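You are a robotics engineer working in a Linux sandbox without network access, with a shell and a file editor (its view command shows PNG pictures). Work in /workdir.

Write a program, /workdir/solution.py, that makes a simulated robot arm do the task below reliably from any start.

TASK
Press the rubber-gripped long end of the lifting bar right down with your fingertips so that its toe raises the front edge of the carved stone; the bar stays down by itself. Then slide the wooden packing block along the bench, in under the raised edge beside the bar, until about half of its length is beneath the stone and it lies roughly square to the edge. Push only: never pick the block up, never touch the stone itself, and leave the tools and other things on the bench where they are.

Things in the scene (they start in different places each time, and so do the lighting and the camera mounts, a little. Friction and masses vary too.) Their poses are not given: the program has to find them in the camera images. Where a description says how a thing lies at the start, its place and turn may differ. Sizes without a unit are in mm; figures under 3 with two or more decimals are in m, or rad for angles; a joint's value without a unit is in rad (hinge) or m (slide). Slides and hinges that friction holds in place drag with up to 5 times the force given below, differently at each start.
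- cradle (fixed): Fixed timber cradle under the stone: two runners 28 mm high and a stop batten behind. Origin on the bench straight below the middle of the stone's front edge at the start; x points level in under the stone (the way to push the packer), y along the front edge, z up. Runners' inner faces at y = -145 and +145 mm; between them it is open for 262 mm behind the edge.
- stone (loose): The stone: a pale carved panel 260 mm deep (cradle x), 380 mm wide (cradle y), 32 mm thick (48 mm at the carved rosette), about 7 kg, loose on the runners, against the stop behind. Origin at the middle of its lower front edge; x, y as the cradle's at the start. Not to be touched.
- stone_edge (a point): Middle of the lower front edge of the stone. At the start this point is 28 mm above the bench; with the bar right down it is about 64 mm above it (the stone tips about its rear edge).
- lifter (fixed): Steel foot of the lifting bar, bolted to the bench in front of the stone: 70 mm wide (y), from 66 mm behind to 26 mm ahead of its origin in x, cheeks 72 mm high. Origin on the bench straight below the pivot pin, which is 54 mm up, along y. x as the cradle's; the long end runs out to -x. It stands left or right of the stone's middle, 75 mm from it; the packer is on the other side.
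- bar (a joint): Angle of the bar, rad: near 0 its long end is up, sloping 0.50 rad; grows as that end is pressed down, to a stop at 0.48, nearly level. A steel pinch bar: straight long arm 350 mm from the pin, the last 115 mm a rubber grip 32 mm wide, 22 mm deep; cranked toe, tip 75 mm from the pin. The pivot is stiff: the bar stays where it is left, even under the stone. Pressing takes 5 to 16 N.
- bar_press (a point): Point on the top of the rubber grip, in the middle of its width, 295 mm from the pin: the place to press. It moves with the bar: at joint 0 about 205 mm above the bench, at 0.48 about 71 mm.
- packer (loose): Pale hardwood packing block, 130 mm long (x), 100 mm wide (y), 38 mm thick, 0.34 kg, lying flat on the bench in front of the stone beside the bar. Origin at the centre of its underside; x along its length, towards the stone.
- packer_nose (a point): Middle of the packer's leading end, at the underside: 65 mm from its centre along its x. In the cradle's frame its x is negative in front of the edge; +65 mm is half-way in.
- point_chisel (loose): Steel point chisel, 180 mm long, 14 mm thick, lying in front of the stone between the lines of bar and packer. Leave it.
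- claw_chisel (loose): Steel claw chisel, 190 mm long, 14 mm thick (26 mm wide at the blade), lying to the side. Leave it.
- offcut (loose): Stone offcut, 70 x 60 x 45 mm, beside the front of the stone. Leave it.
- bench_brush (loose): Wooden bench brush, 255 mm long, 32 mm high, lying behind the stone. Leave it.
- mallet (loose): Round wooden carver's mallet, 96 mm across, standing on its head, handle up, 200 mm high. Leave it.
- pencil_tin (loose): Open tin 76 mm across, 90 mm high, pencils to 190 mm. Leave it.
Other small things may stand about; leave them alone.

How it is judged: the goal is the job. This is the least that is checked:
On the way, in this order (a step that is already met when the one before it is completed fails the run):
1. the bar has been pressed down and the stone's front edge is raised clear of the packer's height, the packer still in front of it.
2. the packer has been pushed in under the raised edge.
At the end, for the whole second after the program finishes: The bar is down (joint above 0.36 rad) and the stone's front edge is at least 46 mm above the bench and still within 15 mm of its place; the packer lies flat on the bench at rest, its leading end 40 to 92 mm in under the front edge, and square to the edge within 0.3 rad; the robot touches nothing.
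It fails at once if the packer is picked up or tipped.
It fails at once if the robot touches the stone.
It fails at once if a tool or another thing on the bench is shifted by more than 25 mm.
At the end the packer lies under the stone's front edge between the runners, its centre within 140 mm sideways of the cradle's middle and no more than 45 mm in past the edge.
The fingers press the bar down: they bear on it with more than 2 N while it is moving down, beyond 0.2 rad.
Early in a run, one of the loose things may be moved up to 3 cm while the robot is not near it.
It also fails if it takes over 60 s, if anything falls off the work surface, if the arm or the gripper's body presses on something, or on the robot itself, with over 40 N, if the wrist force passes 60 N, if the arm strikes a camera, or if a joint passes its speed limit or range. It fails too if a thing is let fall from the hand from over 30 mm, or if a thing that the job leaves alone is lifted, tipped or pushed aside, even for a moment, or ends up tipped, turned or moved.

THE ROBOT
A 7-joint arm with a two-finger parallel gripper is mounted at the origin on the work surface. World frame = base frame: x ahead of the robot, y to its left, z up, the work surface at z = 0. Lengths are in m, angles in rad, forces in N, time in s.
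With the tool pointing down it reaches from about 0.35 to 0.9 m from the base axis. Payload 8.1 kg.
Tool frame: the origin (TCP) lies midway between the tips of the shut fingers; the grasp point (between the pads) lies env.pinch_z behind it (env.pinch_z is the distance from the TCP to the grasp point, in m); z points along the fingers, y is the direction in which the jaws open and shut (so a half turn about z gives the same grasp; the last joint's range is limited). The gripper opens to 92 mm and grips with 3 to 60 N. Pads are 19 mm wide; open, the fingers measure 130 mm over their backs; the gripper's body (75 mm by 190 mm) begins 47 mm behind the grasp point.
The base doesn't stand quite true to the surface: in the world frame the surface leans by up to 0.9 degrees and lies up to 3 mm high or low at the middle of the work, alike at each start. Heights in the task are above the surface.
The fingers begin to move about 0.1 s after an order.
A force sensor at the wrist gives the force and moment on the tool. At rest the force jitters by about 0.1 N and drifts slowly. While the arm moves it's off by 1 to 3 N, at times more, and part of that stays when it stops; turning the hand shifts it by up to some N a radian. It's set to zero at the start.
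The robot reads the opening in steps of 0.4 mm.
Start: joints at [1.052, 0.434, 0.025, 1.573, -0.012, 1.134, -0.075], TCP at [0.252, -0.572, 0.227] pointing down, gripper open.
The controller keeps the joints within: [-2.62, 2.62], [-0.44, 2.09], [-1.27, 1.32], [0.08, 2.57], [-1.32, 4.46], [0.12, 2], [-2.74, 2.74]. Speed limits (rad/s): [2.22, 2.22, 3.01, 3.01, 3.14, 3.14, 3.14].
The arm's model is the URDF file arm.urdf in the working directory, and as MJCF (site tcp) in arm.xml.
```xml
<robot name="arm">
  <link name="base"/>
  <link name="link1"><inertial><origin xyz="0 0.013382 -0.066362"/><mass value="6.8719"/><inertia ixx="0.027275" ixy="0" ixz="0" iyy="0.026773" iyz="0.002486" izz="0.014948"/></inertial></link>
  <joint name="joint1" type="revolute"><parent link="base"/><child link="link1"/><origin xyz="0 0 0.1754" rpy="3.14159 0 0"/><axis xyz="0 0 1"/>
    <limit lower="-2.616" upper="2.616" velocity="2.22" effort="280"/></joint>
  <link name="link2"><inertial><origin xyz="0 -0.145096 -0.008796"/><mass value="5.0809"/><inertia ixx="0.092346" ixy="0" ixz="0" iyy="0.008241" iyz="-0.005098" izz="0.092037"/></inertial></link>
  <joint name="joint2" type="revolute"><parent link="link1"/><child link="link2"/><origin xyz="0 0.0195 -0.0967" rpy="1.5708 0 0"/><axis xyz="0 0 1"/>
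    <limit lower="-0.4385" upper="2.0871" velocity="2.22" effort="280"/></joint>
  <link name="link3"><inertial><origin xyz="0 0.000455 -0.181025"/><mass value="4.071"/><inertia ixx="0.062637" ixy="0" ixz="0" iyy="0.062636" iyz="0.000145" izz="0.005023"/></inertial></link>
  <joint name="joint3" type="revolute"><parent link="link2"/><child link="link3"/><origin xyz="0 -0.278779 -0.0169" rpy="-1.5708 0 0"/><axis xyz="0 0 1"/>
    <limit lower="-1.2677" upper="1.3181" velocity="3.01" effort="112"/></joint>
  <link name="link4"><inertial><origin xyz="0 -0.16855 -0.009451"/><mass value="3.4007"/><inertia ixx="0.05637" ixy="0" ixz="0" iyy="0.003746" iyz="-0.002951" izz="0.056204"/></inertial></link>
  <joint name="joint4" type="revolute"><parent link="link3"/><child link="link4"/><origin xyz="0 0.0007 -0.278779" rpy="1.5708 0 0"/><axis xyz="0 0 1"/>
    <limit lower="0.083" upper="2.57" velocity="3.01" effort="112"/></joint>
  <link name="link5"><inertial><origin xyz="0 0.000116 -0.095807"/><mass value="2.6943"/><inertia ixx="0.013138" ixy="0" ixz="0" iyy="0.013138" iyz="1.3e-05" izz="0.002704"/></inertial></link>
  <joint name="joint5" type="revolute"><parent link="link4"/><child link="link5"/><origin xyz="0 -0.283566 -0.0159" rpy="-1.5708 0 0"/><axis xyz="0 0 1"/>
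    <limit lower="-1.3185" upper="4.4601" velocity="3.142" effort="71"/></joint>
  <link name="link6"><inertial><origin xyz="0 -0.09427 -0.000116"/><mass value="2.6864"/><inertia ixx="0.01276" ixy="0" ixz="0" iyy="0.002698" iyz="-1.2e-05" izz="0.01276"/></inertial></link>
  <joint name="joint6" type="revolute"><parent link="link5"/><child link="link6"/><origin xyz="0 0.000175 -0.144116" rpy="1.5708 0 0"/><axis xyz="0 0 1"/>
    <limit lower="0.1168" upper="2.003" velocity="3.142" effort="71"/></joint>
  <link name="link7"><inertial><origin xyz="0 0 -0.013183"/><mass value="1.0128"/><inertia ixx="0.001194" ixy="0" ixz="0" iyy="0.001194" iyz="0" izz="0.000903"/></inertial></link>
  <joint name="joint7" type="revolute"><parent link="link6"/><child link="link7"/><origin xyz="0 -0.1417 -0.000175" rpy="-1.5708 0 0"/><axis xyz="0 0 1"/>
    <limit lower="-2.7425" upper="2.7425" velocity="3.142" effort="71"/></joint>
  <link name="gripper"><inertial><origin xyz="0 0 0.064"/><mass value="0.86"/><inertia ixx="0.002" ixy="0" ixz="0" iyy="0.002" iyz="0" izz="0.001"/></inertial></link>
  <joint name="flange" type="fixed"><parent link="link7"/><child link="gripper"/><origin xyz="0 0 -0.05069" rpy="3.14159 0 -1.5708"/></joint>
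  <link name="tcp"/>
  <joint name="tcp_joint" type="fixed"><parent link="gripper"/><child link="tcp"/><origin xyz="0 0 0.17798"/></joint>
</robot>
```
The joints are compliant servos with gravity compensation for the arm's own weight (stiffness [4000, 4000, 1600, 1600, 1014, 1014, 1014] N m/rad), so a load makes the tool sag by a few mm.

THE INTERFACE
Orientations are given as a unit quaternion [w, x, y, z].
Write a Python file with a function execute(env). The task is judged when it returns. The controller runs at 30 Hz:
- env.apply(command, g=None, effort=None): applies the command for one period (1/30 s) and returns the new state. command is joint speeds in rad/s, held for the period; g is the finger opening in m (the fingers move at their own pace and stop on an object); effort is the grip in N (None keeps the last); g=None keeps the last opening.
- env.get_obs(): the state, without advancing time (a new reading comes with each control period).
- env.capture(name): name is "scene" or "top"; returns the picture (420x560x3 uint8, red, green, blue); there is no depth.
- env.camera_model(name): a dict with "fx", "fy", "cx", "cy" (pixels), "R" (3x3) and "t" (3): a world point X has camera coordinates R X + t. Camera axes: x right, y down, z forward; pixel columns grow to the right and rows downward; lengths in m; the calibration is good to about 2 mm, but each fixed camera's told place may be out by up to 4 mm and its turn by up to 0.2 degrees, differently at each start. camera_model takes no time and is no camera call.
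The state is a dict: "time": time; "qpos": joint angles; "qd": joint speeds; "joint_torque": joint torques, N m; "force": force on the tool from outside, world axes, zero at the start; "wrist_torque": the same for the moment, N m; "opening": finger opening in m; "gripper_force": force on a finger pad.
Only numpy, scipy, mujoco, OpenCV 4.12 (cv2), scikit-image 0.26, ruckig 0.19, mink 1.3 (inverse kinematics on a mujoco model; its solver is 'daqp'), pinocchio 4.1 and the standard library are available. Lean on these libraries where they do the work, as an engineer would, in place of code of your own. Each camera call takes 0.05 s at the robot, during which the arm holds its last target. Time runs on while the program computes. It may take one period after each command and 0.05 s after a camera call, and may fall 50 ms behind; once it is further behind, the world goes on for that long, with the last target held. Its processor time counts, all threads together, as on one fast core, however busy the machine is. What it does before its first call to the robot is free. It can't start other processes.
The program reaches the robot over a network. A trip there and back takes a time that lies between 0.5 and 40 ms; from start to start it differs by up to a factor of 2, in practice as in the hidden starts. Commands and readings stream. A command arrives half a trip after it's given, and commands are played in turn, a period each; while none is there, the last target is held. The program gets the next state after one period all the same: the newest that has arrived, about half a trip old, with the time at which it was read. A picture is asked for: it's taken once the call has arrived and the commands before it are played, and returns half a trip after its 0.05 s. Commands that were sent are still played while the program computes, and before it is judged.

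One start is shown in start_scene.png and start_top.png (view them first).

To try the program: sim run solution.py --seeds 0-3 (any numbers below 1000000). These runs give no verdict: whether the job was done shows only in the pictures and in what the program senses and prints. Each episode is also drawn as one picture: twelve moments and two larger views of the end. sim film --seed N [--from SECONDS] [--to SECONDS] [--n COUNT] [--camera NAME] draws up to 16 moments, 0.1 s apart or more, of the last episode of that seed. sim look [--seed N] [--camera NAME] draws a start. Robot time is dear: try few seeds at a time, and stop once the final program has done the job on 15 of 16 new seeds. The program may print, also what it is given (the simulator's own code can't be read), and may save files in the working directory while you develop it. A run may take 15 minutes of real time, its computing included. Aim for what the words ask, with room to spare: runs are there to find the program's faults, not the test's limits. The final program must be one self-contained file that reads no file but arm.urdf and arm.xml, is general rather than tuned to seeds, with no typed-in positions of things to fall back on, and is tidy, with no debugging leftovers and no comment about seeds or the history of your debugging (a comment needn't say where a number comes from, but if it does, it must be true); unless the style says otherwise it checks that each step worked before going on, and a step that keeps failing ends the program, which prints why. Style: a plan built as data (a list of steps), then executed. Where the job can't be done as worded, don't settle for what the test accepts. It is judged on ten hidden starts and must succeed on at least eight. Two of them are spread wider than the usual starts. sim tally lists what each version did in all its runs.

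```bash
cd /workdir; ls -la; cat arm.xml; sim --help; nproc
```

View /workdir/start_scene.png

View /workdir/start_top.png

```text
total 672
drwxr-xr-x  3 agent agent   4096 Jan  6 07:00 .
drwxr-xr-x 23 root  root    4096 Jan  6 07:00 ..
-rw-r--r--  1 agent agent   3467 Jan  1  1970 arm.urdf
-rw-r--r--  1 agent agent   2427 Jan  1  1970 arm.xml
drwxr-xr-x  2 agent agent   4096 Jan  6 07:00 pics
-rw-r--r--  1 agent agent 329259 Jan  1  1970 start_scene.png
-rw-r--r--  1 agent agent 332960 Jan  1  1970 start_top.png
<mujoco model="arm">
  <compiler angle="radian" eulerseq="XYZ"/>
  <worldbody>
    <body name="link1" pos="0 0 0.1754" euler="3.14159 0 0">
      <joint name="joint1" axis="0 0 1" range="-2.616 2.616" armature="5.21"/>
      <inertial pos="0 0.013382 -0.066362" mass="6.8719" fullinertia="0.027275 0.026773 0.014948 0 0 0.002486"/>
      <body name="link2" pos="0 0.0195 -0.0967" euler="1.5708 0 0">
        <joint name="joint2" axis="0 0 1" range="-0.4385 2.0871" armature="5.21"/>
        <inertial pos="0 -0.145096 -0.008796" mass="5.0809" fullinertia="0.092346 0.008241 0.092037 0 0 -0.005098"/>
        <body name="link3" pos="0 -0.278779 -0.0169" euler="-1.5708 0 0">
          <joint name="joint3" axis="0 0 1" range="-1.2677 1.3181" armature="1.75"/>
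          <inertial pos="0 0.000455 -0.181025" mass="4.071" fullinertia="0.062637 0.062636 0.005023 0 0 0.000145"/>
          <body name="link4" pos="0 0.0007 -0.278779" euler="1.5708 0 0">
            <joint name="joint4" axis="0 0 1" range="0.083 2.57" armature="1.75"/>
            <inertial pos="0 -0.16855 -0.009451" mass="3.4007" fullinertia="0.05637 0.003746 0.056204 0 0 -0.002951"/>
            <body name="link5" pos="0 -0.283566 -0.0159" euler="-1.5708 0 0">
              <joint name="joint5" axis="0 0 1" range="-1.3185 4.4601" armature="0.987"/>
              <inertial pos="0 0.000116 -0.095807" mass="2.6943" fullinertia="0.013138 0.013138 0.002704 0 0 1.3e-05"/>
              <body name="link6" pos="0 0.000175 -0.144116" euler="1.5708 0 0">
                <joint name="joint6" axis="0 0 1" range="0.1168 2.003" armature="0.986"/>
                <inertial pos="0 -0.09427 -0.000116" mass="2.6864" fullinertia="0.01276 0.002698 0.01276 0 0 -1.2e-05"/>
                <body name="link7" pos="0 -0.1417 -0.000175" euler="-1.5708 0 0">
                  <joint name="joint7" axis="0 0 1" range="-2.7425 2.7425" armature="0.976"/>
                  <inertial pos="0 0 -0.013183" mass="1.0128" fullinertia="0.001194 0.001194 0.000903 0 0 0"/>
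                  <body name="gripper" pos="0 0 -0.05069" euler="3.14159 0 -1.5708">
                    <inertial pos="0 0 0.064" mass="0.86" diaginertia="0.002 0.002 0.001"/>
                    <site name="tcp" pos="0 0 0.17798"/>
                  </body>
                </body>
              </body>
            </body>
          </body>
        </body>
      </body>
    </body>
  </worldbody>
</mujoco>usage: sim [-h] {run,look,film,tally} ...

positional arguments:
  {run,look,film,tally}

options:
  -h, --help            show this help message and exit
4
```

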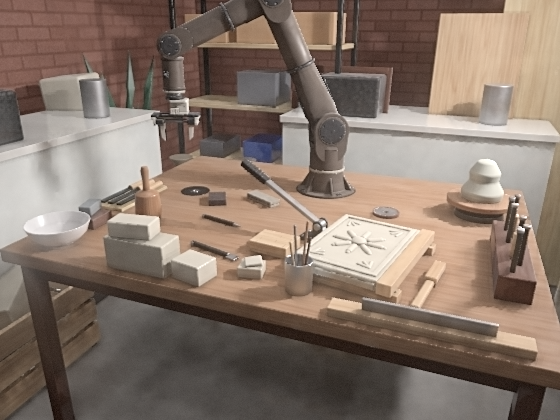

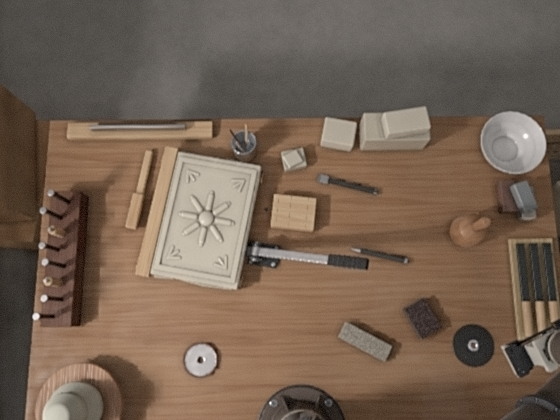

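```bash
cd /workdir; sim look -h; sim run -h; sim film -h; for s in 1 2 3 4 5 6; do sim look --seed $s; done; ls pics
```

```text
usage: sim look [-h] [--seed SEED] [--camera CAMERA]

options:
  -h, --help       show this help message and exit
  --seed SEED
  --camera CAMERA
usage: sim run [-h] [--seeds SEEDS] [--film] program

positional arguments:
  program

options:
  -h, --help     show this help message and exit
  --seeds SEEDS
  --film
usage: sim film [-h] [--seed SEED] [--from START] [--to STOP] [--n N]
                [--camera CAMERA]

options:
  -h, --help       show this help message and exit
  --seed SEED
  --from START
  --to STOP
  --n N
  --camera CAMERA
picture: /workdir/pics/look_1.png
picture: /workdir/pics/look_2.png
picture: /workdir/pics/look_3.png
picture: /workdir/pics/look_4.png
picture: /workdir/pics/look_5.png
picture: /workdir/pics/look_6.png
look_1.png
look_2.png
look_3.png
look_4.png
look_5.png
look_6.png
```

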